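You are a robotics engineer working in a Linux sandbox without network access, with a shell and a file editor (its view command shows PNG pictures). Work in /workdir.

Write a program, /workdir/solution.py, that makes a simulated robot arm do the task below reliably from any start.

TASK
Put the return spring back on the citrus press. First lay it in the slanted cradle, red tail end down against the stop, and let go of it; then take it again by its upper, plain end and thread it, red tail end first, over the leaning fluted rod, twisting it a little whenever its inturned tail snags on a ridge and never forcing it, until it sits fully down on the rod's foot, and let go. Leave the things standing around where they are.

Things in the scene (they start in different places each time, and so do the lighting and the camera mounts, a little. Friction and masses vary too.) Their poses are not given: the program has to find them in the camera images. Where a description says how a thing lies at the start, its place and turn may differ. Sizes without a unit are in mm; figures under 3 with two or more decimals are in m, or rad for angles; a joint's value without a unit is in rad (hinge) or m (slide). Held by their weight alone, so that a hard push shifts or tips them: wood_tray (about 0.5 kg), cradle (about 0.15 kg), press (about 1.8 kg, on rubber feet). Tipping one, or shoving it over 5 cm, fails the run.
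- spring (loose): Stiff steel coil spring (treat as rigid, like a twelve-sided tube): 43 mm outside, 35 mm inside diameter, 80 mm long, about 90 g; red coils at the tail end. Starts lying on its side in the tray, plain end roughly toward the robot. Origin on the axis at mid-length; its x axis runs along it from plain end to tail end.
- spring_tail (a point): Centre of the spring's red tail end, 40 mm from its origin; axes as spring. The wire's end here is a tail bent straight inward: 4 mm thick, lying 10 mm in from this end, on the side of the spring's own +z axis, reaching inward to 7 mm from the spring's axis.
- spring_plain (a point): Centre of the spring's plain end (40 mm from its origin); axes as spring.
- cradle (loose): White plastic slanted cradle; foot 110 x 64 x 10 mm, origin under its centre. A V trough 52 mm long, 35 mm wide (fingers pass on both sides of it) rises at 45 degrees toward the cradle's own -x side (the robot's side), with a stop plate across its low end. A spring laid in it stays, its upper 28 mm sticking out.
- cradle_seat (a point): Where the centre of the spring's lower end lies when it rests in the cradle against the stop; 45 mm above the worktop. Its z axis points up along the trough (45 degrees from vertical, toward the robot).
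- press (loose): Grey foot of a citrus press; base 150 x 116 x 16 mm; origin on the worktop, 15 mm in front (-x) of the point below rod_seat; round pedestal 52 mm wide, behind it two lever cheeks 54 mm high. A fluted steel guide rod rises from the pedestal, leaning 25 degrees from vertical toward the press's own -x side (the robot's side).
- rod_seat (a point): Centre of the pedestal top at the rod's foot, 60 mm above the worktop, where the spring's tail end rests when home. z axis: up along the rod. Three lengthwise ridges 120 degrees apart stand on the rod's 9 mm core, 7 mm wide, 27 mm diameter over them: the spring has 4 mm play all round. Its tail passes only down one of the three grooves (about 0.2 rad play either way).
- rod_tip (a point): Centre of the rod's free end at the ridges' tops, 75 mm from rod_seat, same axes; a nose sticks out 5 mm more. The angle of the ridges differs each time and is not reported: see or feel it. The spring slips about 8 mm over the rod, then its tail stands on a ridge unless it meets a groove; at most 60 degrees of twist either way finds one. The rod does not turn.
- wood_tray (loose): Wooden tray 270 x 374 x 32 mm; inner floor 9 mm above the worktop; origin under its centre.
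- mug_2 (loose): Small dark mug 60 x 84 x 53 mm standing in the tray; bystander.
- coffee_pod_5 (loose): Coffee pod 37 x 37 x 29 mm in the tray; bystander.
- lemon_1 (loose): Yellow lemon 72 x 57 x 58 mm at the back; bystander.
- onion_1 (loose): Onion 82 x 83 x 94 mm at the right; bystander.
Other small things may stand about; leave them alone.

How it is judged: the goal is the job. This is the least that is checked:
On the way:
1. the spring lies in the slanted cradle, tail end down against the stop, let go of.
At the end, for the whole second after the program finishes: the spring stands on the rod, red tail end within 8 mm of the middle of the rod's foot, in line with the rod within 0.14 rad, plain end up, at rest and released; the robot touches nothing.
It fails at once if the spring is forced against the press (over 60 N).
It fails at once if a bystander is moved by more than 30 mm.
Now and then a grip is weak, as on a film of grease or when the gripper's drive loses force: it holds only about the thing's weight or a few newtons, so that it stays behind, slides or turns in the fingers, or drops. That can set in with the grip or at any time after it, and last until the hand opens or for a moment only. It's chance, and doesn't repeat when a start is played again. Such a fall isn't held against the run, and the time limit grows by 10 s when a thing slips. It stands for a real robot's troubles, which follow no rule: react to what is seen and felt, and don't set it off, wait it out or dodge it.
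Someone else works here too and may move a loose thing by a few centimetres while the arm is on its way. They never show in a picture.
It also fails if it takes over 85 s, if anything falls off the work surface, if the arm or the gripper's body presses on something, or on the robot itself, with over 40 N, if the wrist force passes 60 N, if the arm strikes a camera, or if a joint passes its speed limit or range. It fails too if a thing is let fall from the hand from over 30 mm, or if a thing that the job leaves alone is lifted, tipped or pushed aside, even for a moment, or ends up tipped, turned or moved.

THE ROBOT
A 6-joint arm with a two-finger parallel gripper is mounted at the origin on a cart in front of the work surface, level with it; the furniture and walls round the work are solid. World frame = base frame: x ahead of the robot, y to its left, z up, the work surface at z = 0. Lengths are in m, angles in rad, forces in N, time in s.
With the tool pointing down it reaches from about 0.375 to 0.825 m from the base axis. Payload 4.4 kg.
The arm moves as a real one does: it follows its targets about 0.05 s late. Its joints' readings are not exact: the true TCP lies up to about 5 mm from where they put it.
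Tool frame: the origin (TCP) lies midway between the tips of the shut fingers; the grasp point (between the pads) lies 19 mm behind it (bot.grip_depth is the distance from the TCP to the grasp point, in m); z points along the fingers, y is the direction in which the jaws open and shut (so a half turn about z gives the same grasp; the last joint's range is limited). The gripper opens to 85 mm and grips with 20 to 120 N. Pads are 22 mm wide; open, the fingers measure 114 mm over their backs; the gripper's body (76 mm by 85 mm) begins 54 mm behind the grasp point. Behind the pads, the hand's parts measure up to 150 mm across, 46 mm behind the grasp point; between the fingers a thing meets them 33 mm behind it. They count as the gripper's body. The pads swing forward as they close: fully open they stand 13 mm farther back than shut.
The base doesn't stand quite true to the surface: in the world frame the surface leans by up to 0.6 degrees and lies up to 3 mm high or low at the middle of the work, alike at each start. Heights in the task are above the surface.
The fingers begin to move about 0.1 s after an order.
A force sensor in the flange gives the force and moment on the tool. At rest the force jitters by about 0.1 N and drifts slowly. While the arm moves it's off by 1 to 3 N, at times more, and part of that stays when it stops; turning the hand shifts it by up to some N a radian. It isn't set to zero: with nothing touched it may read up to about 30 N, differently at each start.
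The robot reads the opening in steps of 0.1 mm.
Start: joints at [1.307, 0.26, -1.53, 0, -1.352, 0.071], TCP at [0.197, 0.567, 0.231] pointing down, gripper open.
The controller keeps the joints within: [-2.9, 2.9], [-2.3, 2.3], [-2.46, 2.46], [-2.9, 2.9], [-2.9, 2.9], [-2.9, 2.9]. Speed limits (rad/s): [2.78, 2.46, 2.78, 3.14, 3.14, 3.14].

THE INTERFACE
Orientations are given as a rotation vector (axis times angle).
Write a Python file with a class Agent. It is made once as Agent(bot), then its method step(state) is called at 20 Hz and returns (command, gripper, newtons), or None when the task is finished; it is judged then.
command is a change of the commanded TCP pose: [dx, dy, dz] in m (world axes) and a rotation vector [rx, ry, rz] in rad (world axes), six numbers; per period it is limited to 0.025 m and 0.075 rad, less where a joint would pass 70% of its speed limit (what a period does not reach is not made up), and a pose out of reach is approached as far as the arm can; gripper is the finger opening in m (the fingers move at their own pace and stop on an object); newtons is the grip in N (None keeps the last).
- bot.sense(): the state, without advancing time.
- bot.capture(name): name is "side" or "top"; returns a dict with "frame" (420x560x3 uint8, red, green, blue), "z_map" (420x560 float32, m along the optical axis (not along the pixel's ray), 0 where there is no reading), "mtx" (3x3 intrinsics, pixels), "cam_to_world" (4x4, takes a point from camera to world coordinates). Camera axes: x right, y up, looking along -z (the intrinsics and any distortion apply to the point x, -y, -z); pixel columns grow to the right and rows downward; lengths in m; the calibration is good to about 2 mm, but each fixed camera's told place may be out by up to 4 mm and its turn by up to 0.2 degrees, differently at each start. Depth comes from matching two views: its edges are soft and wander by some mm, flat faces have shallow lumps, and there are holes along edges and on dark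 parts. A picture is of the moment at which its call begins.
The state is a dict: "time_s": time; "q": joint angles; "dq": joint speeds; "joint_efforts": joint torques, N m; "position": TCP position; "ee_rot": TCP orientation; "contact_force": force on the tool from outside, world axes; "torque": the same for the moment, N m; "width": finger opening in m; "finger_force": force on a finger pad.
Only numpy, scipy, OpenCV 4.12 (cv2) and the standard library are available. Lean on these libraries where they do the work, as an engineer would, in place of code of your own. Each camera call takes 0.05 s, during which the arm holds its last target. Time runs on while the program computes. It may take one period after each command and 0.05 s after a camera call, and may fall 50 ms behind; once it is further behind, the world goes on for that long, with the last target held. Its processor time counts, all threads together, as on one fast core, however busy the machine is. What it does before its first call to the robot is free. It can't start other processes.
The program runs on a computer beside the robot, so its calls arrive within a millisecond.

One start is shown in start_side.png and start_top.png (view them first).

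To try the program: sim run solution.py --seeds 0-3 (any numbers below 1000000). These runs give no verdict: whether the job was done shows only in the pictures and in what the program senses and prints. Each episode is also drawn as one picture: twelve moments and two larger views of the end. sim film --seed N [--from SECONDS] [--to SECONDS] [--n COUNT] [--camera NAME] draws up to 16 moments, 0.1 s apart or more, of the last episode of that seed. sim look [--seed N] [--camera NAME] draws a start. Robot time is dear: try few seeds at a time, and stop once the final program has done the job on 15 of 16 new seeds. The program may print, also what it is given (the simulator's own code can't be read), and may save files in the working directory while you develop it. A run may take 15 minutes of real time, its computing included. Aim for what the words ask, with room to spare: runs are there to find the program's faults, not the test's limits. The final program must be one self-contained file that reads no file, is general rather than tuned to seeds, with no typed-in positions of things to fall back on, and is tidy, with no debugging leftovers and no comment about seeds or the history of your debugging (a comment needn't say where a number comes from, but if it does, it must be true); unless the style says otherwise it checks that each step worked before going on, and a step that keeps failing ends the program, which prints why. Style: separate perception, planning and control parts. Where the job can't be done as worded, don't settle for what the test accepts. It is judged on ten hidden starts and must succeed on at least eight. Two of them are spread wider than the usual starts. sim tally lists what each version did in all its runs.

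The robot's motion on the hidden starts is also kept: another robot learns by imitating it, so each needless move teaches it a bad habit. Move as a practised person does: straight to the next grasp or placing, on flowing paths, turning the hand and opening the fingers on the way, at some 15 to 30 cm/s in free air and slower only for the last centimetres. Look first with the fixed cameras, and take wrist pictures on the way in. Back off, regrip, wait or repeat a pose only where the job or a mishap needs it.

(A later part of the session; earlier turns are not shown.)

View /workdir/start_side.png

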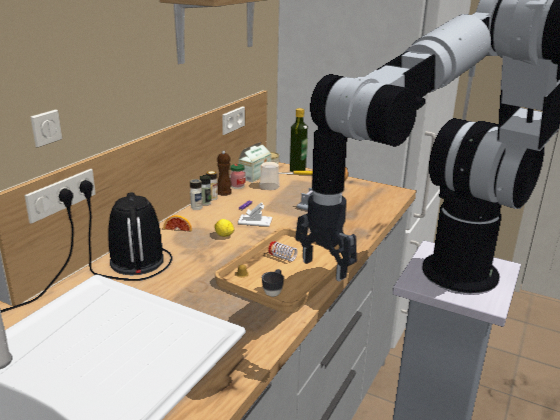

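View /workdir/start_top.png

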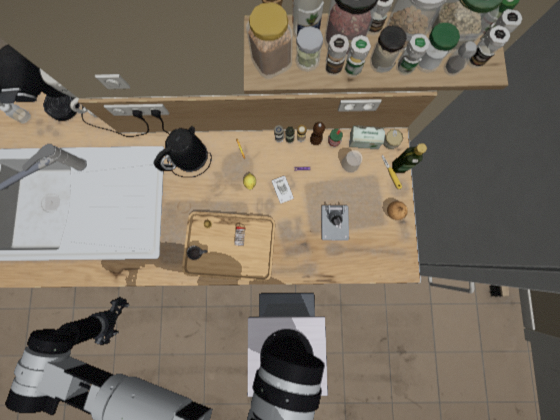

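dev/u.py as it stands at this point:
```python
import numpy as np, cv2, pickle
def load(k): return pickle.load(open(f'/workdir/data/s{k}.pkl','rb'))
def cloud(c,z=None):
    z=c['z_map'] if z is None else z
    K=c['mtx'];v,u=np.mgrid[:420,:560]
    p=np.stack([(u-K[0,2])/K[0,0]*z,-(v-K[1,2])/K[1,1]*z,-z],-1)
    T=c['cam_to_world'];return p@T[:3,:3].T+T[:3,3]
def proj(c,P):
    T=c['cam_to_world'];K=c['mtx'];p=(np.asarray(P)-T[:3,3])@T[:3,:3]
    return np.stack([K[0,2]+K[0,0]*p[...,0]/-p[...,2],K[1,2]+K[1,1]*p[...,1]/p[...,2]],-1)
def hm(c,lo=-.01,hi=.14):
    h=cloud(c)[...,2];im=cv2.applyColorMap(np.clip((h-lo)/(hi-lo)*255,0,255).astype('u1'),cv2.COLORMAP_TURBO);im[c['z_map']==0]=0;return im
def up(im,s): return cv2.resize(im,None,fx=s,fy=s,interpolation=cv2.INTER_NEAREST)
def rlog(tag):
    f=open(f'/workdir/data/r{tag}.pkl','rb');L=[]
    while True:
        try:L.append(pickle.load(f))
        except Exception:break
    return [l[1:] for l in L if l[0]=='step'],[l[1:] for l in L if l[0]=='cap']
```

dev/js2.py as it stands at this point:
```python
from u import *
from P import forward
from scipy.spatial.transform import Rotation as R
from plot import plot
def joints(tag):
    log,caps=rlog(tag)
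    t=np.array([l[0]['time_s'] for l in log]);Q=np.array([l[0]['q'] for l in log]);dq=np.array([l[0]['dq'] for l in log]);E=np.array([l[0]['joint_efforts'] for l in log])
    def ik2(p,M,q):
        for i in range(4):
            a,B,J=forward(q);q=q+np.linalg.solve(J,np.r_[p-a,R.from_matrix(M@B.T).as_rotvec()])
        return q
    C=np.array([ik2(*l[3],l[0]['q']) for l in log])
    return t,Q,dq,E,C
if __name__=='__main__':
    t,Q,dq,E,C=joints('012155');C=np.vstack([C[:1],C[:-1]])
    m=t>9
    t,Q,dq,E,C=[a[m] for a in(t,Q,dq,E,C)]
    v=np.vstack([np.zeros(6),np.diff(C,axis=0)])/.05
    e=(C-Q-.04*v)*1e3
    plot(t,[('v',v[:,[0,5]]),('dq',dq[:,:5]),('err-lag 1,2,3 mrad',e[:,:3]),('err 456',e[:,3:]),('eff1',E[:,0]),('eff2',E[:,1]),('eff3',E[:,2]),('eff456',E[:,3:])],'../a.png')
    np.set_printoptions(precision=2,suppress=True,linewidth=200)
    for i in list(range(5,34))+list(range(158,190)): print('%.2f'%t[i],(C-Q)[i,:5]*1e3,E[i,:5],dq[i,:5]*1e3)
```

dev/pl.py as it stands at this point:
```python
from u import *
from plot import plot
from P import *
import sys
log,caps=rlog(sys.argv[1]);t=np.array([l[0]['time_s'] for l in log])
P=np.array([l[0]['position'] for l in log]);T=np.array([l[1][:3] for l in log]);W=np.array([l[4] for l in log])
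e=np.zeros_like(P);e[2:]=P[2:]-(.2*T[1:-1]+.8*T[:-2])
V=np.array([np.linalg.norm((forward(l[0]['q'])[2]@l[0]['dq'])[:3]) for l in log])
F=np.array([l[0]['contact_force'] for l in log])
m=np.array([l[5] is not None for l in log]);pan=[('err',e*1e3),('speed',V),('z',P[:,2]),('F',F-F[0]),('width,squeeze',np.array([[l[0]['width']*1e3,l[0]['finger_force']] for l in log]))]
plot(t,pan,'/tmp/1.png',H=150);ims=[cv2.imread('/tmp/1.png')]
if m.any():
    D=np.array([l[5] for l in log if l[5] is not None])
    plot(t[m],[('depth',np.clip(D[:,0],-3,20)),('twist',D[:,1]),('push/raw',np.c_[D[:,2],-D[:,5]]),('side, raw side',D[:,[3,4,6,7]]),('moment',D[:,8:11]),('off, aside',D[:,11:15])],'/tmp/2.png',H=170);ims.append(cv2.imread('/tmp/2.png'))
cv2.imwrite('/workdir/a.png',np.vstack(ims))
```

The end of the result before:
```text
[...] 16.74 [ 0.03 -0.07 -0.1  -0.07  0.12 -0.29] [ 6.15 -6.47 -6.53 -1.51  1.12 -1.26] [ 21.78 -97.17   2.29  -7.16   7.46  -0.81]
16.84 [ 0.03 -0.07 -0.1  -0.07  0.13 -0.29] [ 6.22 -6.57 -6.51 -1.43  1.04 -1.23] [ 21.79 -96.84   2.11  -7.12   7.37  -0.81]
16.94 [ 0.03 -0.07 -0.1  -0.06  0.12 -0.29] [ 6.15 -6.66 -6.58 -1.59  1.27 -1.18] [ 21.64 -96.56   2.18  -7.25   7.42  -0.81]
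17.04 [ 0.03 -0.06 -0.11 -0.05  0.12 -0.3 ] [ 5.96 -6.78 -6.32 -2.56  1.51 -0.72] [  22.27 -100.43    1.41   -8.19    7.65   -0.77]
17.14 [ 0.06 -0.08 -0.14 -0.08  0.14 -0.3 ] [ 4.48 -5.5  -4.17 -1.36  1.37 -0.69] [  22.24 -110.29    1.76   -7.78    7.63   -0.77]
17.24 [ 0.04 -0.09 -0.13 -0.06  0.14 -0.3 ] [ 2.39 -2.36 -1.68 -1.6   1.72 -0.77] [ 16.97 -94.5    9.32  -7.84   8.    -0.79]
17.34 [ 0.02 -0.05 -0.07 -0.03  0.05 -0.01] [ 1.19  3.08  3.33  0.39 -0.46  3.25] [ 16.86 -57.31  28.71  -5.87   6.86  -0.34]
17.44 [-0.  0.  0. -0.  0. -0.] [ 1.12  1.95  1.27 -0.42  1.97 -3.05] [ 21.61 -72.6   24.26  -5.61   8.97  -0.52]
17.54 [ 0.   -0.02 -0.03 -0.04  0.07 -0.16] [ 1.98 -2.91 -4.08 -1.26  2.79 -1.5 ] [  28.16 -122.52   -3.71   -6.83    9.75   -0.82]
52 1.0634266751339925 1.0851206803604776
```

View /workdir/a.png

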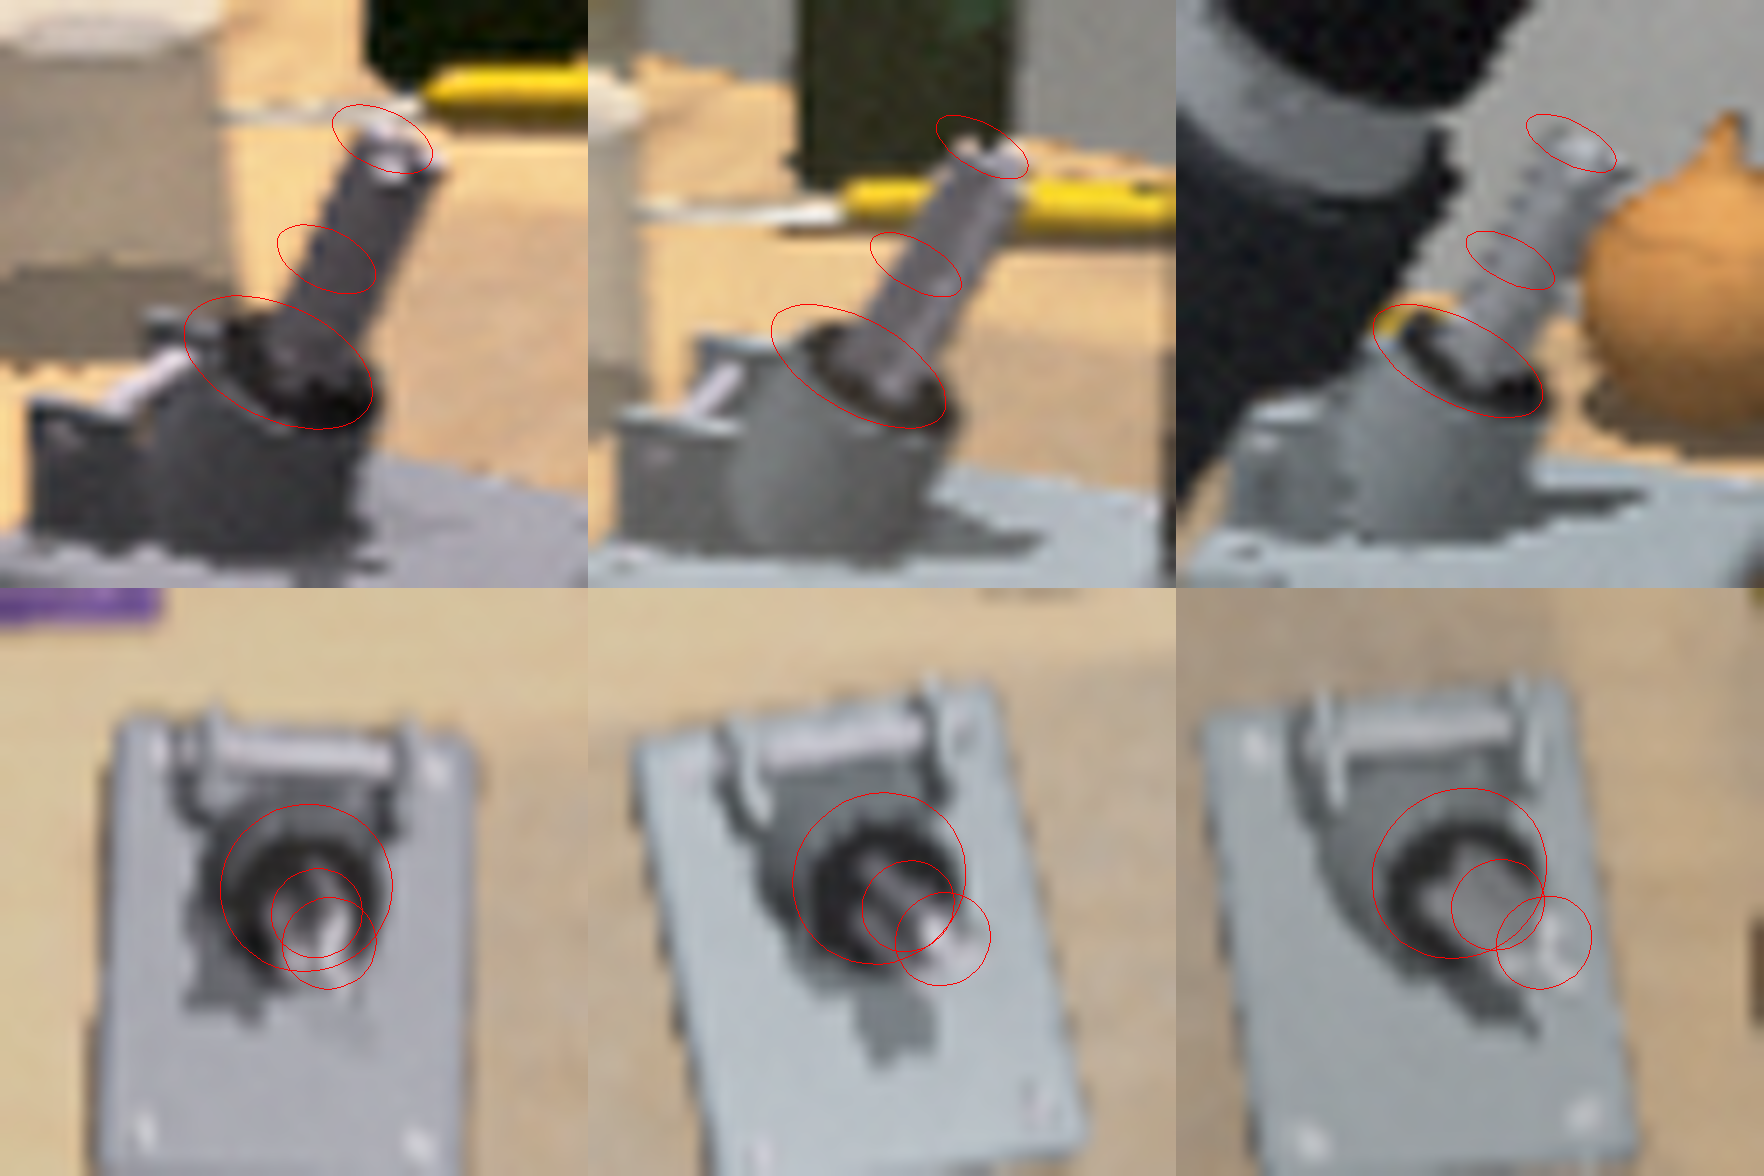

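```bash
cd /workdir/dev; cat > t6.py <<'E'
from u import *
from P import *
from js2 import joints
np.set_printoptions(precision=2,suppress=True,linewidth=200)
log,caps=pickle.load(open('../data/kin.pkl','rb'))
for i in list(range(36,48))+list(range(60,70))+list(range(352,362)):
    s=log[i][0];m=forward(s['q'])[2]@s['dq'];print('%.2f'%s['time_s'],'max %.2f norm %.2f v %.3f w %.2f'%(abs(s['dq']).max(),np.linalg.norm(s['dq']),np.linalg.norm(m[:3]),np.linalg.norm(m[3:])),s['dq'],(s['joint_efforts']-log[i-1][0]['joint_efforts'])[3:5]/.05)
Kp=np.array([4700,8100,4900,1550,1400,400.]);R=[]
for tag in('045825','012155'):
    t,Q,dq,E,C=joints(tag);C=np.vstack([C[:1],C[:-1]]);lead=C-Q-.04*dq;I=E/Kp-lead
    for i in range(3,len(t)-2):
        if t[i+1]-t[i-2]>.16 or abs(dq[i+1]-dq[i-2]).max()>.05:continue
        m=forward(Q[i])[2]@dq[i]
        for j in(0,3,4):
            if abs(lead[i-1:i+2,j]).min()>.0015: R.append([abs(dq[i]).max(),np.linalg.norm(dq[i]),np.linalg.norm(m[:3]),np.linalg.norm(m[3:]),(I[i+1,j]-I[i-1,j])/(.4*lead[i,j])])
R=np.array(R)
for k,n,b in((0,'max',.05),(1,'norm',.05),(2,'v',.025),(3,'w',.05)):
    print(n,[(round(x,3),len(a),round(float(np.median(a)),1)) for x in np.arange(12).tolist() for x in [x*b] for a in [R[(R[:,k]>=x)&(R[:,k]<x+b),4]] if len(a)])
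E
python3 t6.py
```

```text
1.80 max 0.47 norm 0.50 v 0.242 w 0.63 [-0.47  0.07 -0.    0.    0.03  0.16] [-0.23 -0.07]
1.85 max 0.45 norm 0.48 v 0.232 w 0.60 [-0.45  0.09  0.01  0.    0.03  0.15] [-0.02  1.11]
1.90 max 0.42 norm 0.47 v 0.220 w 0.57 [-0.42  0.11  0.05 -0.    0.02  0.15] [-0.32  0.38]
1.95 max 0.40 norm 0.45 v 0.207 w 0.54 [-0.4   0.12  0.09  0.    0.02  0.14] [-0.2  -1.06]
2.00 max 0.37 norm 0.43 v 0.195 w 0.51 [-0.37  0.13  0.1   0.    0.02  0.14] [-0.04 -0.39]
2.05 max 0.35 norm 0.41 v 0.183 w 0.48 [-0.35  0.13  0.11 -0.    0.02  0.13] [-0.37 -0.74]
2.10 max 0.32 norm 0.38 v 0.168 w 0.44 [-0.32  0.12  0.11 -0.    0.02  0.12] [-0.06 -0.56]
2.15 max 0.29 norm 0.35 v 0.153 w 0.40 [-0.29  0.12  0.11  0.    0.01  0.11] [-1.5   1.21]
2.20 max 0.25 norm 0.32 v 0.137 w 0.35 [-0.25  0.12  0.12  0.    0.01  0.1 ] [-3.52  0.09]
2.25 max 0.21 norm 0.30 v 0.122 w 0.30 [-0.21  0.13  0.13 -0.    0.01  0.09] [-3.36 -0.48]
2.30 max 0.18 norm 0.27 v 0.105 w 0.26 [-0.18  0.13  0.13 -0.    0.01  0.08] [-3.44 -0.52]
2.35 max 0.14 norm 0.23 v 0.085 w 0.20 [-0.14  0.12  0.11  0.    0.01  0.06] [-3.07 -0.68]
3.00 max 0.00 norm 0.00 v 0.000 w 0.00 [ 0.  0. -0.  0.  0.  0.] [-3.61  0.71]
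3.05 max 0.00 norm 0.00 v 0.001 w 0.00 [-0. -0. -0.  0. -0.  0.] [-3.21  0.08]
3.10 max 0.00 norm 0.00 v 0.001 w 0.00 [-0. -0.  0.  0.  0.  0.] [-3.23  0.99]
3.25 max 0.00 norm 0.00 v 0.003 w 0.00 [-0. -0.  0. -0. -0.  0.] [-23.23  27.55]
3.30 max 0.08 norm 0.10 v 0.036 w 0.11 [ 0.01 -0.02 -0.   -0.01  0.08  0.05] [-51.16 -11.84]
3.35 max 0.13 norm 0.18 v 0.066 w 0.20 [ 0.03 -0.07 -0.01 -0.07  0.13  0.05] [12.47  2.49]
3.40 max 0.19 norm 0.29 v 0.048 w 0.24 [ 0.06 -0.13 -0.1  -0.1   0.19  0.09] [ 9.9 -0.8]
3.45 max 0.24 norm 0.43 v 0.011 w 0.25 [ 0.08 -0.2  -0.22 -0.12  0.24  0.11] [-4.49  1.21]
3.50 max 0.33 norm 0.56 v 0.025 w 0.26 [ 0.1  -0.26 -0.33 -0.14  0.29  0.14] [-5.3   3.21]
3.55 max 0.40 norm 0.66 v 0.036 w 0.29 [ 0.11 -0.32 -0.4  -0.17  0.33  0.16] [-2.41  3.69]
18.10 max 0.35 norm 0.50 v 0.139 w 0.08 [ 0.13  0.28  0.35  0.07 -0.13  0.12] [-0.4   0.56]
18.15 max 0.32 norm 0.46 v 0.125 w 0.07 [ 0.11  0.25  0.32  0.06 -0.12  0.1 ] [-0.62  0.68]
18.20 max 0.30 norm 0.41 v 0.112 w 0.07 [ 0.1   0.23  0.3   0.06 -0.11  0.09] [ 7.85 -2.97]
18.25 max 0.27 norm 0.38 v 0.103 w 0.08 [ 0.08  0.2   0.27  0.07 -0.11  0.08] [-5.31  4.19]
18.30 max 0.25 norm 0.34 v 0.091 w 0.06 [ 0.07  0.18  0.25  0.06 -0.09  0.07] [-6.14  2.26]
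18.35 max 0.21 norm 0.29 v 0.076 w 0.05 [ 0.05  0.16  0.21  0.05 -0.07  0.05] [ 0.38 -0.3 ]
18.40 max 0.17 norm 0.23 v 0.058 w 0.04 [ 0.04  0.13  0.17  0.03 -0.05  0.04] [0.17 0.58]
18.45 max 0.11 norm 0.15 v 0.039 w 0.03 [ 0.02  0.09  0.11  0.02 -0.04  0.03] [-0.85  0.98]
18.50 max 0.06 norm 0.08 v 0.019 w 0.02 [ 0.01  0.05  0.06  0.01 -0.02  0.01] [-1.33  0.75]
18.55 max 0.01 norm 0.02 v 0.006 w 0.02 [-0.    0.01  0.01  0.01 -0.01  0.  ] [ 1.02 -0.98]
max [(0.0, 80, 0.9), (0.05, 13, 0.3), (0.1, 14, 0.6), (0.2, 29, 0.0), (0.25, 102, -0.0), (0.3, 2, 0.4), (0.35, 3, 0.2), (0.4, 12, -0.1), (0.45, 3, -0.1)]
norm [(0.0, 79, 0.9), (0.05, 10, 0.8), (0.1, 13, 0.3), (0.15, 5, 0.9), (0.25, 36, 0.0), (0.3, 92, -0.0), (0.35, 5, 0.6), (0.45, 3, 0.2)]
v [(0.0, 216, 0.1), (0.025, 8, 0.5), (0.05, 16, 0.3), (0.15, 3, 0.2), (0.25, 12, 0.0), (0.275, 9, -0.1)]
w [(0.0, 98, 0.8), (0.05, 12, 0.5), (0.3, 10, 0.0), (0.35, 122, -0.0), (0.4, 1, 0.3), (0.55, 9, -0.0)]
```

```bash
cd /workdir/dev; cat > t7.py <<'E'
from u import *
from P import *
from js2 import joints
np.set_printoptions(precision=1,suppress=True,linewidth=200)
Kp=np.array([4700,8100,4900,1550,1400,400.])
for tag,a,b in(('045825',13.4,15),('045825',16.9,18.4),('012155',12.6,17.5)):
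    log,_=rlog(tag)
    t,Q,dq,E,C=joints(tag);C=np.vstack([C[:1],C[:-1]]);lead=C-Q-.04*dq;I=E/Kp-lead
    for i in np.flatnonzero((t>a)&(t<b))[::(1 if tag[1]=='4' else 2)]:
        print('%.2f F %.1f max %.2f'%(t[i],np.linalg.norm(log[i][4][:3]),abs(dq[i]).max()),lead[i,:5]*1e3,(I[i+1]-I[i-1])[:5]/.4*1e3)
    print()
E
python3 t7.py; python3 pl.py 012155
```

View /workdir/a.png

```text
13.44 F 20.8 max 0.28 [ 1.3 -6.9 -5.  -5.9  2.6] [-0.3  0.7  0.   0.5 -0.2]
13.49 F 21.3 max 0.28 [ 1.2 -7.1 -5.3 -6.1  3.1] [-0.2  0.3  0.   0.5 -0.7]
13.54 F 21.5 max 0.28 [ 1.1 -7.1 -5.6 -6.5  3.3] [-0.2  0.3  0.1  0.4 -0.1]
13.59 F 22.2 max 0.28 [ 1.1 -7.1 -5.8 -6.7  3.6] [-0.2  0.4  0.3  0.1 -0.1]
13.64 F 23.4 max 0.28 [ 1.1 -7.1 -5.8 -7.   3.8] [-0.2 -0.9  1.  -0.5  2. ]
13.69 F 5.7 max 0.28 [ 1.1 -7.4 -5.2 -6.6  0.9] [ 0.5 -0.6  0.6 -0.7  0.6]
13.74 F 5.6 max 0.28 [ 1.3 -7.5 -4.6 -6.   1.1] [ 0.1  1.  -0.6  0.6 -1.7]
13.79 F 5.0 max 0.28 [ 1.3 -7.4 -4.  -6.8  1.1] [-1.5 -3.  -3.2 -4.6  1.8]
13.84 F 3.6 max 0.19 [-0.1 -6.2 -2.5 -4.7  0. ] [-1.7 -6.3 -4.9 -8.5  2.2]
13.89 F 2.2 max 0.05 [-1.2 -3.8 -0.7 -3.  -0.4] [ 0.5 -5.7 -3.4 -3.9 -0.4]
13.94 F 3.0 max 0.03 [-1.2 -2.2 -0.3 -3.2  0.1] [-0.4 -6.2 -2.6 -1.8 -0.3]
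13.99 F 2.4 max 0.03 [-1.6 -1.3 -0.6 -2.8  0.1] [-2.7 -5.  -2.5 -2.5  0.7]
14.04 F 2.0 max 0.02 [-1.9 -0.1 -0.8 -2.4 -0.1] [-1.9 -2.5 -2.  -2.3  0.6]
14.09 F 2.0 max 0.02 [-2.1  1.6 -0.5 -2.2 -0.2] [-2.1 -0.3 -1.5 -1.8  0.6]
14.14 F 1.4 max 0.01 [-2.3  4.  -0.  -2.1 -0.4] [-2.9  1.6 -1.4 -1.7  0.1]
14.19 F 1.2 max 0.02 [-2.4  6.3  0.7 -1.9 -0.4] [-2.8  2.1 -1.  -1.4 -0.3]
14.24 F 1.5 max 0.00 [-2.5  7.5  1.5 -1.8 -0.2] [-2.6  0.9 -0.1 -1.1  0.2]
14.29 F 1.1 max 0.01 [-2.4  6.4  2.3 -1.8 -0.4] [-2.5  0.8  0.5 -1.2  0.4]
14.34 F 0.9 max 0.01 [-2.2  5.4  3.1 -1.8 -0.5] [-2.2  2.8  1.3 -1.4 -0.1]
14.39 F 0.6 max 0.01 [-1.9  4.7  3.6 -1.7 -0.5] [-2.   3.9  2.1 -2.3 -0.3]
14.44 F 0.4 max 0.02 [-1.8  4.3  3.9 -0.8 -0.4] [-1.7  3.4  2.2 -1.5 -0.2]
14.49 F 0.4 max 0.01 [-1.3  3.8  3.9  0.  -0.5] [-1.7  2.8  2.4  0.6  0. ]
14.54 F 0.3 max 0.01 [-1.2  3.4  3.9 -0.3 -0.5] [-2.8  2.2  2.3  0.5  0. ]
14.59 F 0.3 max 0.01 [-1.5  3.1  4.3 -0.  -0.5] [-3.3  1.8  3.  -0.1 -0.3]
14.64 F 1.3 max 0.02 [-1.8  2.8  4.9  0.3 -0.4] [-2.3  1.4  3.7  0.6 -0.1]
14.69 F 3.7 max 0.01 [-1.8  2.5  5.1  0.3 -0.4] [ 0.6  0.6  4.1  2.6 -0.4]
14.74 F 5.2 max 0.05 [-0.3  0.6  1.5 -1.1 -0. ] [ 7.1 -2.5  1.6  1.9 -1. ]
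14.79 F 5.5 max 0.10 [ 3.2 -3.  -5.4 -2.4  0.5] [ 9.1 -6.2 -3.2 -1.3  0.1]
14.84 F 7.4 max 0.16 [ 5.8 -7.8 -7.2 -1.5  0.2] [ 0.2 -1.4 -1.9 -0.6  0.9]
14.89 F 9.6 max 0.20 [ 5.6 -6.8 -5.2 -1.7 -0.3] [-5.3  6.   1.6  1.4 -0.4]
14.94 F 8.2 max 0.27 [ 5.6 -5.7 -4.6 -2.5 -0.2] [-2.2  3.9  1.1 -0.1 -0.9]
14.99 F 6.9 max 0.28 [ 5.7 -5.3 -4.9 -2.1  0. ] [-0.4 -0.4 -0.1 -0.7 -0.3]

16.94 F 6.7 max 0.29 [ 6.2 -6.7 -6.6 -1.6  1.3] [-0.2  0.2  0.1 -0.  -0.4]
16.99 F 6.9 max 0.29 [ 6.2 -6.6 -6.5 -1.7  1.3] [ 0.8 -0.9 -1.1  0.9 -0.2]
17.04 F 2.2 max 0.30 [ 6.  -6.8 -6.3 -2.6  1.5] [ 4.3 -4.5 -3.3 -0.  -0. ]
17.09 F 1.7 max 0.29 [ 6.2 -7.3 -6.4 -2.6  1.6] [ 3.7 -6.2 -5.2 -2.4  0.3]
17.14 F 0.6 max 0.30 [ 4.5 -5.5 -4.2 -1.4  1.4] [ 1.5 -4.1 -4.4 -0.9  0.2]
17.19 F 0.4 max 0.30 [ 3.1 -3.7 -2.4 -1.5  1.5] [ 2.4 -3.  -2.4  0.5 -0.2]
17.24 F 1.3 max 0.30 [ 2.4 -2.4 -1.7 -1.6  1.7] [ 4.  -3.2 -2.6 -0.9  1.5]
17.29 F 2.6 max 0.20 [ 2.2 -0.6  0.2 -0.7  0.7] [ 2.9 -2.1 -2.6 -1.8  3.4]
17.34 F 4.4 max 0.07 [ 1.2  3.1  3.3  0.4 -0.5] [ 1.5 -0.6 -0.8  0.4  0.1]
17.39 F 5.7 max 0.01 [ 0.9  5.5  4.4 -0.   0.8] [ 2.7 -1.9  2.9  2.4 -2.3]
17.44 F 6.5 max 0.00 [ 1.1  1.9  1.3 -0.4  2. ] [ 2.1 -5.6  1.   2.1 -1. ]
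17.49 F 6.9 max 0.17 [ 1.5 -1.  -1.5 -1.6  2.3] [ 1.3 -3.3 -0.9  0.1 -0.7]
17.54 F 6.8 max 0.16 [ 2.  -2.9 -4.1 -1.3  2.8] [ 0.7  2.4  1.9 -0.1 -0.4]
17.59 F 5.3 max 0.23 [ 2.4 -4.3 -5.3 -1.3  2.4] [-1.5  3.5  0.1 -0.4  2.9]
17.64 F 3.9 max 0.14 [ 1.8 -1.8 -1.9 -0.6  0.1] [-1.3  3.1 -1.9 -0.8  2.3]
17.69 F 3.9 max 0.07 [ 0.8  2.5  2.  -0.7 -0.1] [ 0.2  1.4 -1.5  0.8 -1.4]
17.74 F 3.6 max 0.01 [ 0.1  6.   4.8 -0.6  0.8] [ 0.3  1.8  1.9  0.9 -1.4]
17.79 F 3.2 max 0.02 [-0.1  8.1  5.  -0.5  1.4] [ 0.1  1.8  4.1  0.8 -0.2]
17.84 F 2.4 max 0.01 [-0.3  7.8  4.3 -0.5  1.9] [-0.2  0.3  3.   0.7  2.2]
17.89 F 1.8 max 0.03 [-0.4  6.1  3.5 -0.4  0.2] [-0.   1.9  3.3  0.8  0.9]
17.94 F 2.1 max 0.01 [-0.3  4.6  1.2 -0.5  0.5] [-0.2  4.4  2.   1.  -1. ]
17.99 F 2.1 max 0.01 [-0.3  3.9  0.1 -0.5  0.7] [-1.   4.8  0.7  0.8  0.1]
18.04 F 2.3 max 0.01 [-0.3  3.8 -0.4 -0.5  0.7] [-1.2  3.7  0.9  0.8  0. ]
18.09 F 2.9 max 0.01 [-0.6  3.4 -0.9 -0.5  0.8] [-1.6  2.9  0.2  0.8 -0.1]
18.14 F 2.9 max 0.01 [-0.8  3.2 -0.7 -0.5  0.7] [-2.1  2.4 -0.4  0.7  0.3]
18.19 F 3.1 max 0.01 [-1.2  2.7 -0.1 -0.5  0.5] [-2.1  2.  -0.3  0.8  0.2]
18.24 F 3.0 max 0.01 [-1.4  2.4  1.  -0.5  0.4] [-2.   1.3  0.5  0.8 -0.3]
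18.29 F 1.7 max 0.01 [-1.5  2.   1.5 -0.5  0.5] [-1.7  1.   1.   0.9 -0.3]
18.34 F 1.6 max 0.01 [-1.4  1.6  1.5 -0.6  0.5] [-1.2  0.8  1.   1.  -0.3]
18.39 F 1.0 max 0.01 [-1.3  1.2  0.6 -0.7  0.5] [-1.4  0.7  0.5  0.7 -0.2]

12.72 F 0.6 max 0.01 [-1.3 -1.4  5.4  1.1  3. ] [3.8 1.5 6.3 0.6 2.7]
12.82 F 0.8 max 0.07 [-1.1  3.2 -4.2  1.5  0.9] [ 2.  -2.8 -3.9  1.2  0.4]
12.92 F 0.7 max 0.05 [-2.3  5.   2.5  0.   0.2] [-4.  -0.5  0.8 -0.6  0.5]
13.02 F 4.6 max 0.05 [-3.1  3.3 10.2  0.6  0.2] [ 1.9 -0.6  3.8  4.5  1.5]
13.12 F 19.9 max 0.09 [ 2.  -1.2  4.6 -9.9 -2.8] [ 4.6  0.5 -1.1 -3.   1. ]
13.22 F 22.7 max 0.18 [ 2.3 -3.2  3.5 -8.6 -6.6] [-4.4  0.9  0.3  1.3 -0.2]
13.32 F 23.3 max 0.25 [ 2.6 -3.8  3.2 -9.3 -7.6] [ 0.2  0.8  0.3 -0.2 -3.4]
13.42 F 21.4 max 0.23 [ 2.8 -4.3  3.1 -9.2 -5.5] [-0.5  0.1 -0.1 -0.1 -0.1]
13.52 F 14.0 max 0.23 [ 2.7 -4.7  3.1 -8.7 -3.7] [-0.3  0.5 -0.   0.2 -0.9]
13.62 F 11.5 max 0.23 [ 2.5 -3.7  2.4 -9.1  0.4] [-0.2  0.7 -0.3  0.2 -1.4]
13.72 F 13.2 max 0.23 [ 2.5 -3.   0.8 -9.3  3. ] [ 0.2 -0.7  0.1  0.3  3.1]
13.82 F 15.3 max 0.22 [ 2.6 -3.5 -5.4 -9.3  1.1] [-0.1  0.  -0.6 -0.7  2.9]
13.92 F 5.7 max 0.23 [ 2.6 -2.8 -0.3 -8.5 -1.7] [ 0.5  0.2  1.5 -0.7 -5.6]
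14.02 F 3.4 max 0.24 [ 2.4 -2.3 -3.4 -6.9  2.3] [ 1.7 -5.1 -3.4 -8.4  4.7]
14.12 F 0.7 max 0.24 [ 1.6 -3.1 -2.4 -5.  -0.5] [ 0.7 -1.2 -1.6 -1.6 -1.3]
14.22 F 0.8 max 0.16 [-0.3  1.1  0.6 -2.3  0.4] [-0.5 -0.8 -1.7 -7.   0.2]
14.32 F 2.9 max 0.02 [-1.8  2.8 -0.6 -1.1  1. ] [ 0.  -1.1 -1.7 -0.4 -0.2]
14.42 F 5.0 max 0.02 [-2.3  6.1 -0.1 -0.8  1.1] [-2.   1.2 -0.5 -1.   2.2]
14.52 F 3.7 max 0.02 [-2.4  3.9  1.9 -0.4  0.1] [-1.5  0.6  0.6 -0.9 -0.3]
14.62 F 3.7 max 0.01 [-1.9  2.6  0.8  0.1  0.4] [-1.4  2.4 -0.2 -0.5  0.1]
14.72 F 4.3 max 0.01 [-1.5  2.3 -0.4  0.8  0.6] [-1.5  0.9 -0.2  0.3  1.1]
14.82 F 2.8 max 0.02 [-1.   2.5  0.9  1.5 -0.3] [-0.8  0.8 -0.3  1.  -0.6]
14.92 F 2.9 max 0.01 [-0.8  2.5  0.7  2.5 -0.1] [-0.5  0.1 -0.3  1.8 -0.2]
15.02 F 2.3 max 0.01 [-0.3  2.2  0.4  2.9  0. ] [ 0.4  0.2  0.1  2.4 -0.1]
15.12 F 2.0 max 0.01 [ 0.1  1.9  0.5  3.4 -0.2] [ 0.5  0.3 -0.2  2.7 -0.2]
15.22 F 1.5 max 0.01 [ 0.4  2.   0.6  4.  -0.3] [ 1.   0.2 -0.5  4.7 -0.1]
15.32 F 1.5 max 0.02 [-0.2  2.1  0.8  1.2 -0.4] [-0.6  0.1  0.1  2.9 -0.5]
15.42 F 0.7 max 0.01 [ 0.9  2.1  0.4 -1.  -0.1] [ 4.5 -0.  -0.5  0.3 -0.4]
15.52 F 0.9 max 0.01 [ 2.6  2.   0.4 -2.8 -0. ] [ 1.  -0.1 -0.1 -2.9  0. ]
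15.62 F 1.1 max 0.01 [ 1.1  2.   0.8 -3.3 -0.1] [ 0.6  0.1  0.1 -3.9 -0.4]
15.72 F 1.0 max 0.01 [ 0.5  1.9  0.9 -2.9 -0. ] [ 2.4 -0.1 -0.1 -3.   0. ]
15.82 F 1.3 max 0.01 [ 0.5  2.   0.9 -2.7 -0. ] [ 1.3  0.   0.  -3.  -0. ]
15.92 F 1.1 max 0.02 [ 0.3  1.9  0.9 -2.2  0.1] [ 0.9 -0.   0.3 -2.9 -0.1]
16.02 F 0.8 max 0.01 [ 0.2  2.   1.1 -1.2  0.1] [ 0.7 -0.1  0.3 -2.   0.2]
16.12 F 0.9 max 0.01 [ 0.1  1.9  1.3 -0.1  0. ] [ 0.3 -0.1  0.4 -0.6 -0.3]
16.22 F 0.7 max 0.01 [-0.8  2.   1.5  0.8 -0. ] [-0.8  0.1  0.4 -0.   0.1]
16.32 F 0.6 max 0.03 [-1.   2.   1.9  1.3  0. ] [ 0.4 -0.3  1.2  1.3 -0.1]
16.42 F 0.6 max 0.01 [-0.5  1.9  1.8  1.2  0.1] [0.5 0.3 0.9 1.1 0.1]
16.52 F 0.7 max 0.01 [-0.   1.9  1.8  1.3 -0. ] [ 0.4 -0.2  1.2  0.8 -0.2]
16.62 F 0.4 max 0.01 [-0.1  1.9  1.7  1.7  0.1] [-1.5 -0.   0.9  1.1  0.1]
16.72 F 0.5 max 0.01 [-1.   2.   2.3  2.2  0. ] [ 0.1  0.   1.5  2.1 -0. ]
16.82 F 0.6 max 0.01 [-0.7  2.   2.4  2.4  0.1] [ 0.3 -0.1  1.3  2.  -0.2]
16.92 F 0.4 max 0.01 [-0.5  1.9  2.6  2.9 -0. ] [-0.1  0.1  2.1  2.6  0.1]
17.02 F 0.5 max 0.01 [-0.3  1.9  2.5  2.3  0.1] [ 0.7  0.6  1.3  2.4 -0.5]
17.12 F 1.0 max 0.04 [0.1 4.1 2.7 2.1 1. ] [-1.3  1.   2.3  1.7 -0.6]
17.22 F 2.5 max 0.08 [-0.7  5.9  2.5  2.4  1.3] [0.6 0.6 1.6 1.8 0.7]
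17.32 F 1.2 max 0.13 [-0.3  5.2  3.2  0.7  0.3] [-0.1  0.3  2.2  1.9  0.4]
17.42 F 2.1 max 0.15 [-0.4  2.4  4.6  1.1 -0.1] [ 0.4  0.4  2.5  0.2 -0.6]
```

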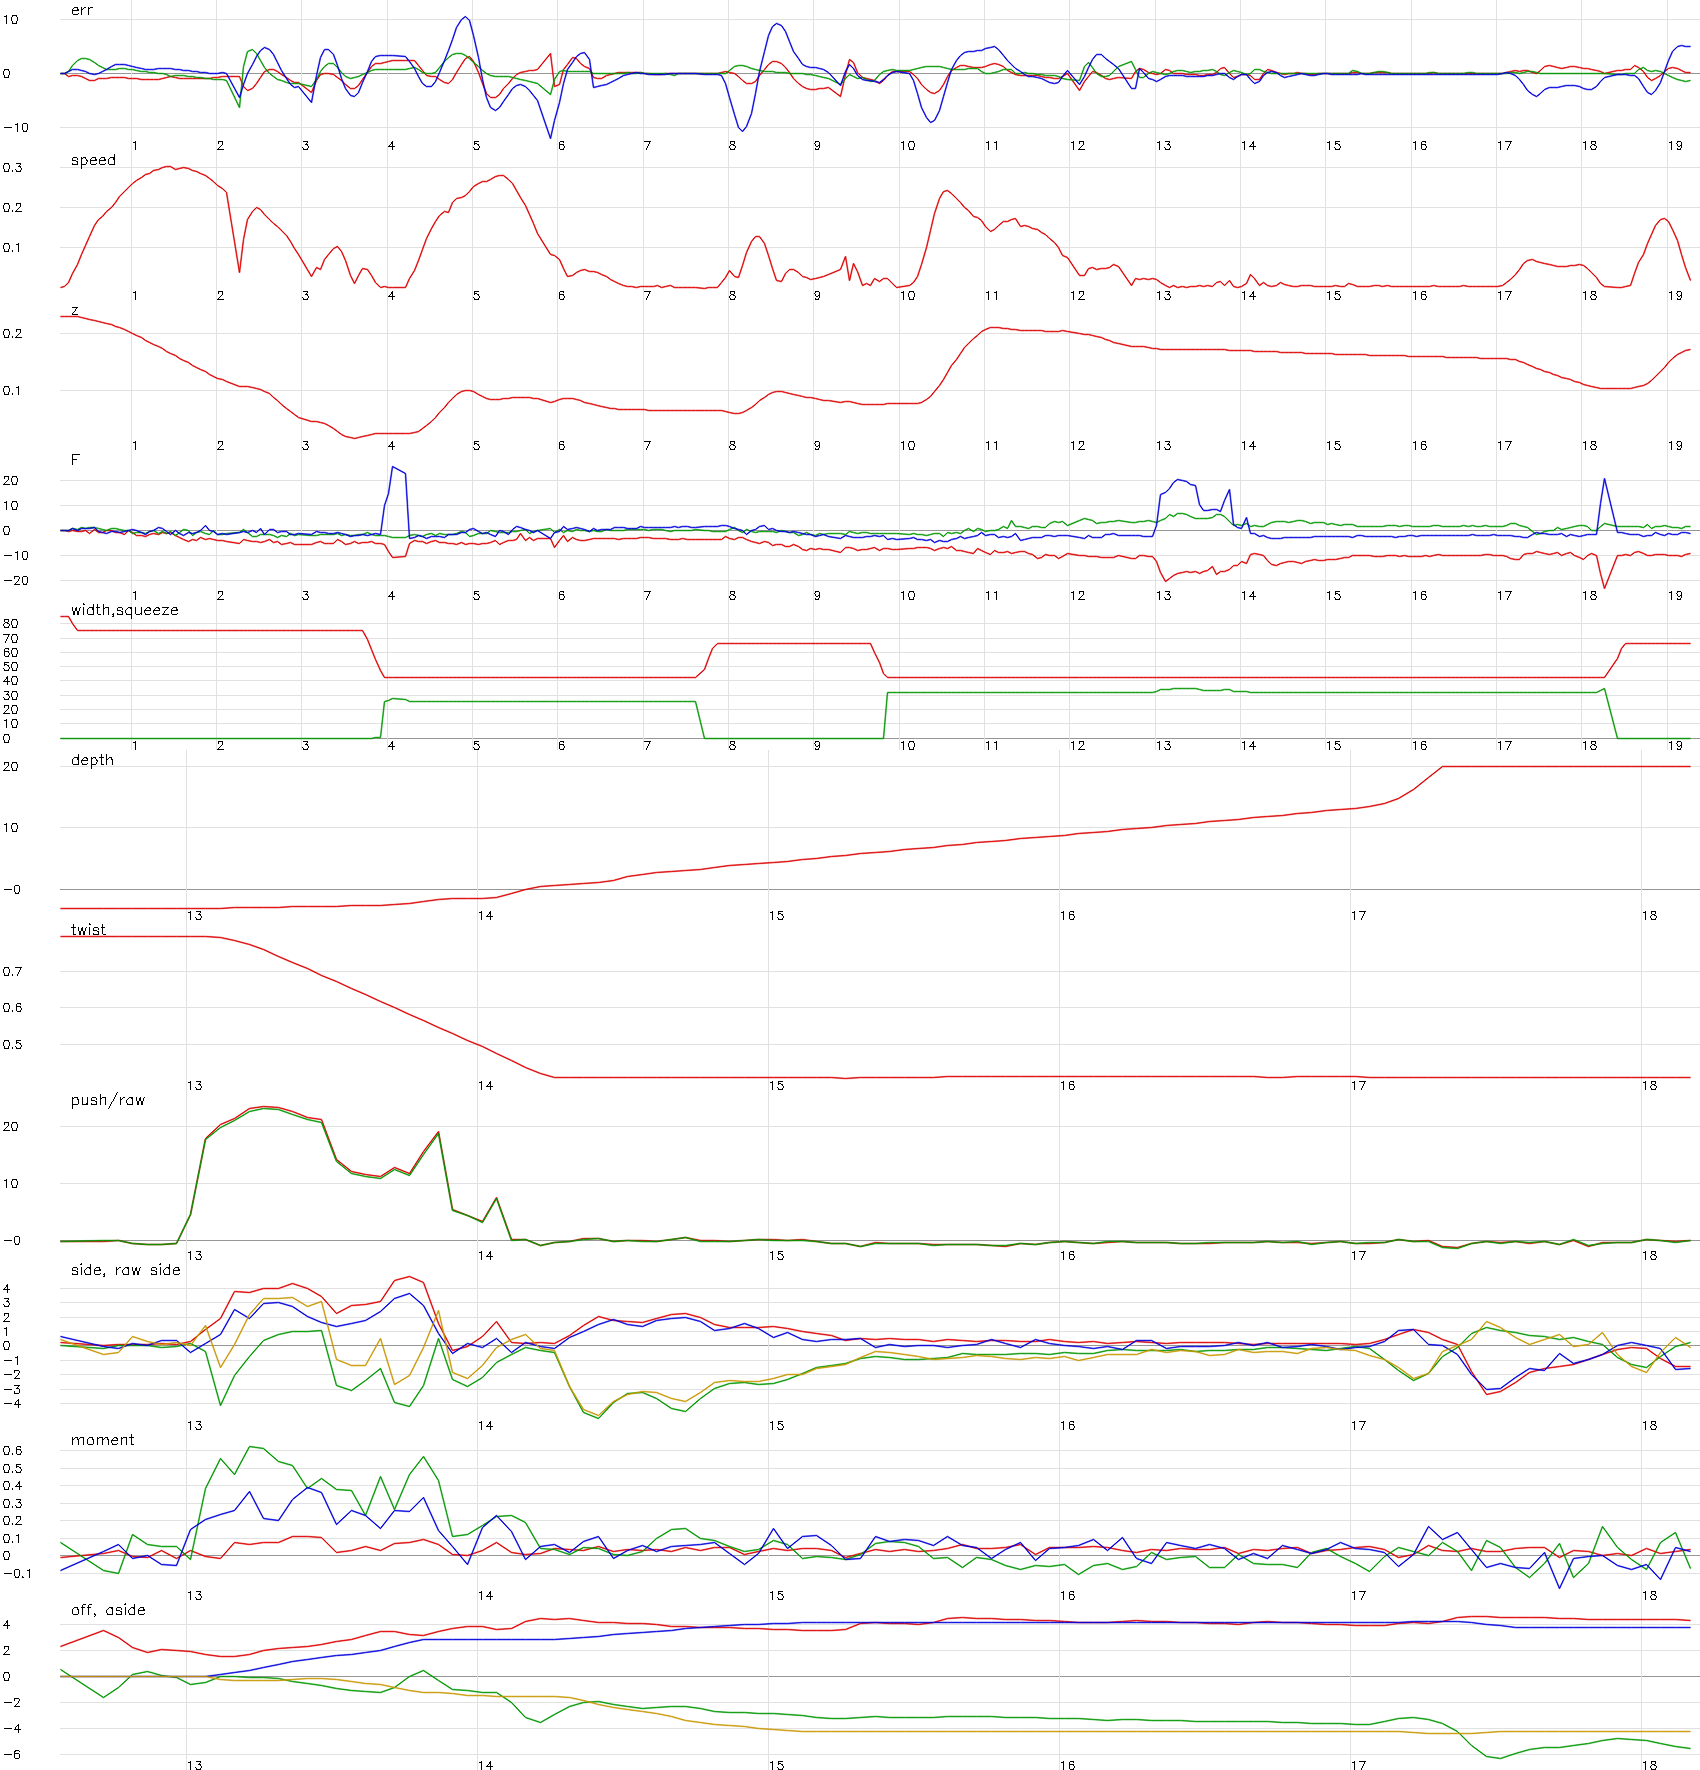

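```bash
cd /workdir/dev; cat > t8.py <<'E'
from u import *
from P import *
from multiprocessing import Pool
from scipy.optimize import minimize
np.set_printoptions(precision=2,suppress=True,linewidth=200)
def render(view,sp,roll,hand,N,red,endt,tail,wr=.002,Z=6,H=36):
    T=np.linspace(0,N,int(N*20)+1);ins=np.interp(T,[0,endt,N-endt,N],[.002,.002+.0042*endt,.078-.0042*endt,.078])
    fr=sp.frame();c=view.project(sp.ring);a=hand*2*np.pi*T+roll
    W=sp.tail+np.c_[-ins,.0195*np.cos(a),.0195*np.sin(a)]@fr.T
    px=np.rint(16*((view.project(W)-c+H+.5)*Z-.5)).astype(int).tolist();S=2*H+1
    cv=np.zeros((S*Z,S*Z,3),'u1');w=round(Z*2*wr*view.focal[0]/np.linalg.norm(sp.ring-view.eye))
    for i in np.argsort(-np.linalg.norm(W[1:]-view.eye,axis=1)): cv2.line(cv,px[i],px[i+1],(255,0,0) if T[i]<red else (0,255,0),w-1,8,4)
    return cv2.GaussianBlur(cv2.resize(cv,(S,S),interpolation=cv2.INTER_AREA).astype('f4')/255,(0,0),.5)
data=[]
log,caps=pickle.load(open('../data/kin.pkl','rb'))
for t,s in [(load(k)['top'][0],load(k)['side'][0]) for k in (1,2,4,5,7)]+[(caps[5][1],caps[2][2])]:
    top=View('top',t);side=View('side',s);S=Scene(top);sp=S.find_lying(top);g=S.model.sight(side,sp,6,True);side.shift=g.ring-side.project(sp.ring)
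    sp=S.settle([top,side],sp,2)[0]
    c=side.project(sp.ring);get=lambda im:cv2.getRectSubPix(im.astype('f4'),(73,73),tuple(c))
    data.append((side,sp,get(side.red),get(side.warmth),get(s['frame'][...,::-1].copy())))
def fit(p,show=False):
    tot=[];ims=[]
    for v,sp,R,Wm,im in data:
        best=(9,)
        for roll in np.arange(12)*np.pi/6:
            c=render(v,sp,roll,*p);m=grow(c.sum(2)>.1,2);near=grow(c[...,0]>.1,2);bg=np.percentile(Wm[m&~near],90);g=np.clip(1-Wm/bg,0,1);r=np.clip(R/np.sort(R[near])[-8:].mean(),0,1)
            def f(x):
                d=cv2.warpAffine(c,np.array([[1,0,x[0]],[0,1,x[1]]]),(73,73));return np.r_[2*(d[...,0]-r)[near],(d[...,1]-g)[m&~near]]
            o=least_squares(f,[0,0],jac=lambda x:approx_fprime(x,f,.2),max_nfev=6)
            if o.cost/100<best[0]:best=(o.cost/100,roll,o.x,c)
        tot.append(best[0])
        if show:
            print(best[:3]);c=best[3];b=(np.array([130,190,235])*(1-c.sum(2))[...,None]+c[...,:1]*[30,30,190]+c[...,1:2]*150).astype('u1');sl=np.s_[22:58,26:70];ims.append(np.vstack([up(im[sl].astype('u1'),7),up(b[sl],7)]))
    if show:cv2.imwrite('../a.png',np.hstack(ims))
    return np.sum(tot)
if __name__=='__main__':
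    G=[(h,N,1.5,e,0) for h in(1,-1) for N in(7,7.5,8,8.5,9,9.5,10) for e in(.01,.5,1)]
    with Pool(4) as P:
        o=P.map(fit,G);[print(G[i],o[i]) for i in np.argsort(o)[:8]];b=G[np.argmin(o)]
        G=[(b[0],b[1]+dn,r,e,0) for dn in(-.25,0,.25) for r in(1,1.25,1.5,1.75,2,2.25) for e in {b[3],.75,1,1.25}]
        o=P.map(fit,G);[print(G[i],o[i]) for i in np.argsort(o)[:8]];b=G[np.argmin(o)]
    fit(b,True)
E
time OMP_NUM_THREADS=1 python3 -W ignore t8.py
```

View /workdir/a.png

```text
(1, 9, 1.5, 1, 0) 0.9174238
(-1, 9, 1.5, 1, 0) 0.9857402
(1, 10, 1.5, 1, 0) 1.008102
(1, 8.5, 1.5, 1, 0) 1.0099672
(-1, 8.5, 1.5, 1, 0) 1.0116581
(1, 9.5, 1.5, 1, 0) 1.058307
(-1, 9.5, 1.5, 1, 0) 1.0609272
(-1, 10, 1.5, 1, 0) 1.0838166
(1, 9, 1.25, 1.25, 0) 0.7778664
(1, 9.25, 1.25, 1.25, 0) 0.8039636
(1, 9, 1.25, 1, 0) 0.8307698
(1, 8.75, 1.25, 1, 0) 0.85448027
(1, 8.75, 1.25, 1.25, 0) 0.8570204
(1, 9, 1.5, 1.25, 0) 0.88779837
(1, 9.25, 1.5, 1.25, 0) 0.89909256
(1, 9.25, 1.25, 1, 0) 0.9011754
(np.float32(0.10138055), np.float64(0.5235987755982988), array([0.29, 0.06]))
(np.float32(0.093453094), np.float64(0.5235987755982988), array([0.18, 0.02]))
(np.float32(0.23485564), np.float64(0.5235987755982988), array([0.46, 0.26]))
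(np.float32(0.14490241), np.float64(0.5235987755982988), array([0.38, 0.17]))
(np.float32(0.09937989), np.float64(0.5235987755982988), array([0.2 , 0.09]))
(np.float32(0.103894845), np.float64(0.5235987755982988), array([0.39, 0.15]))

real	0m7.221s
user	0m19.111s
sys	0m0.334s
```

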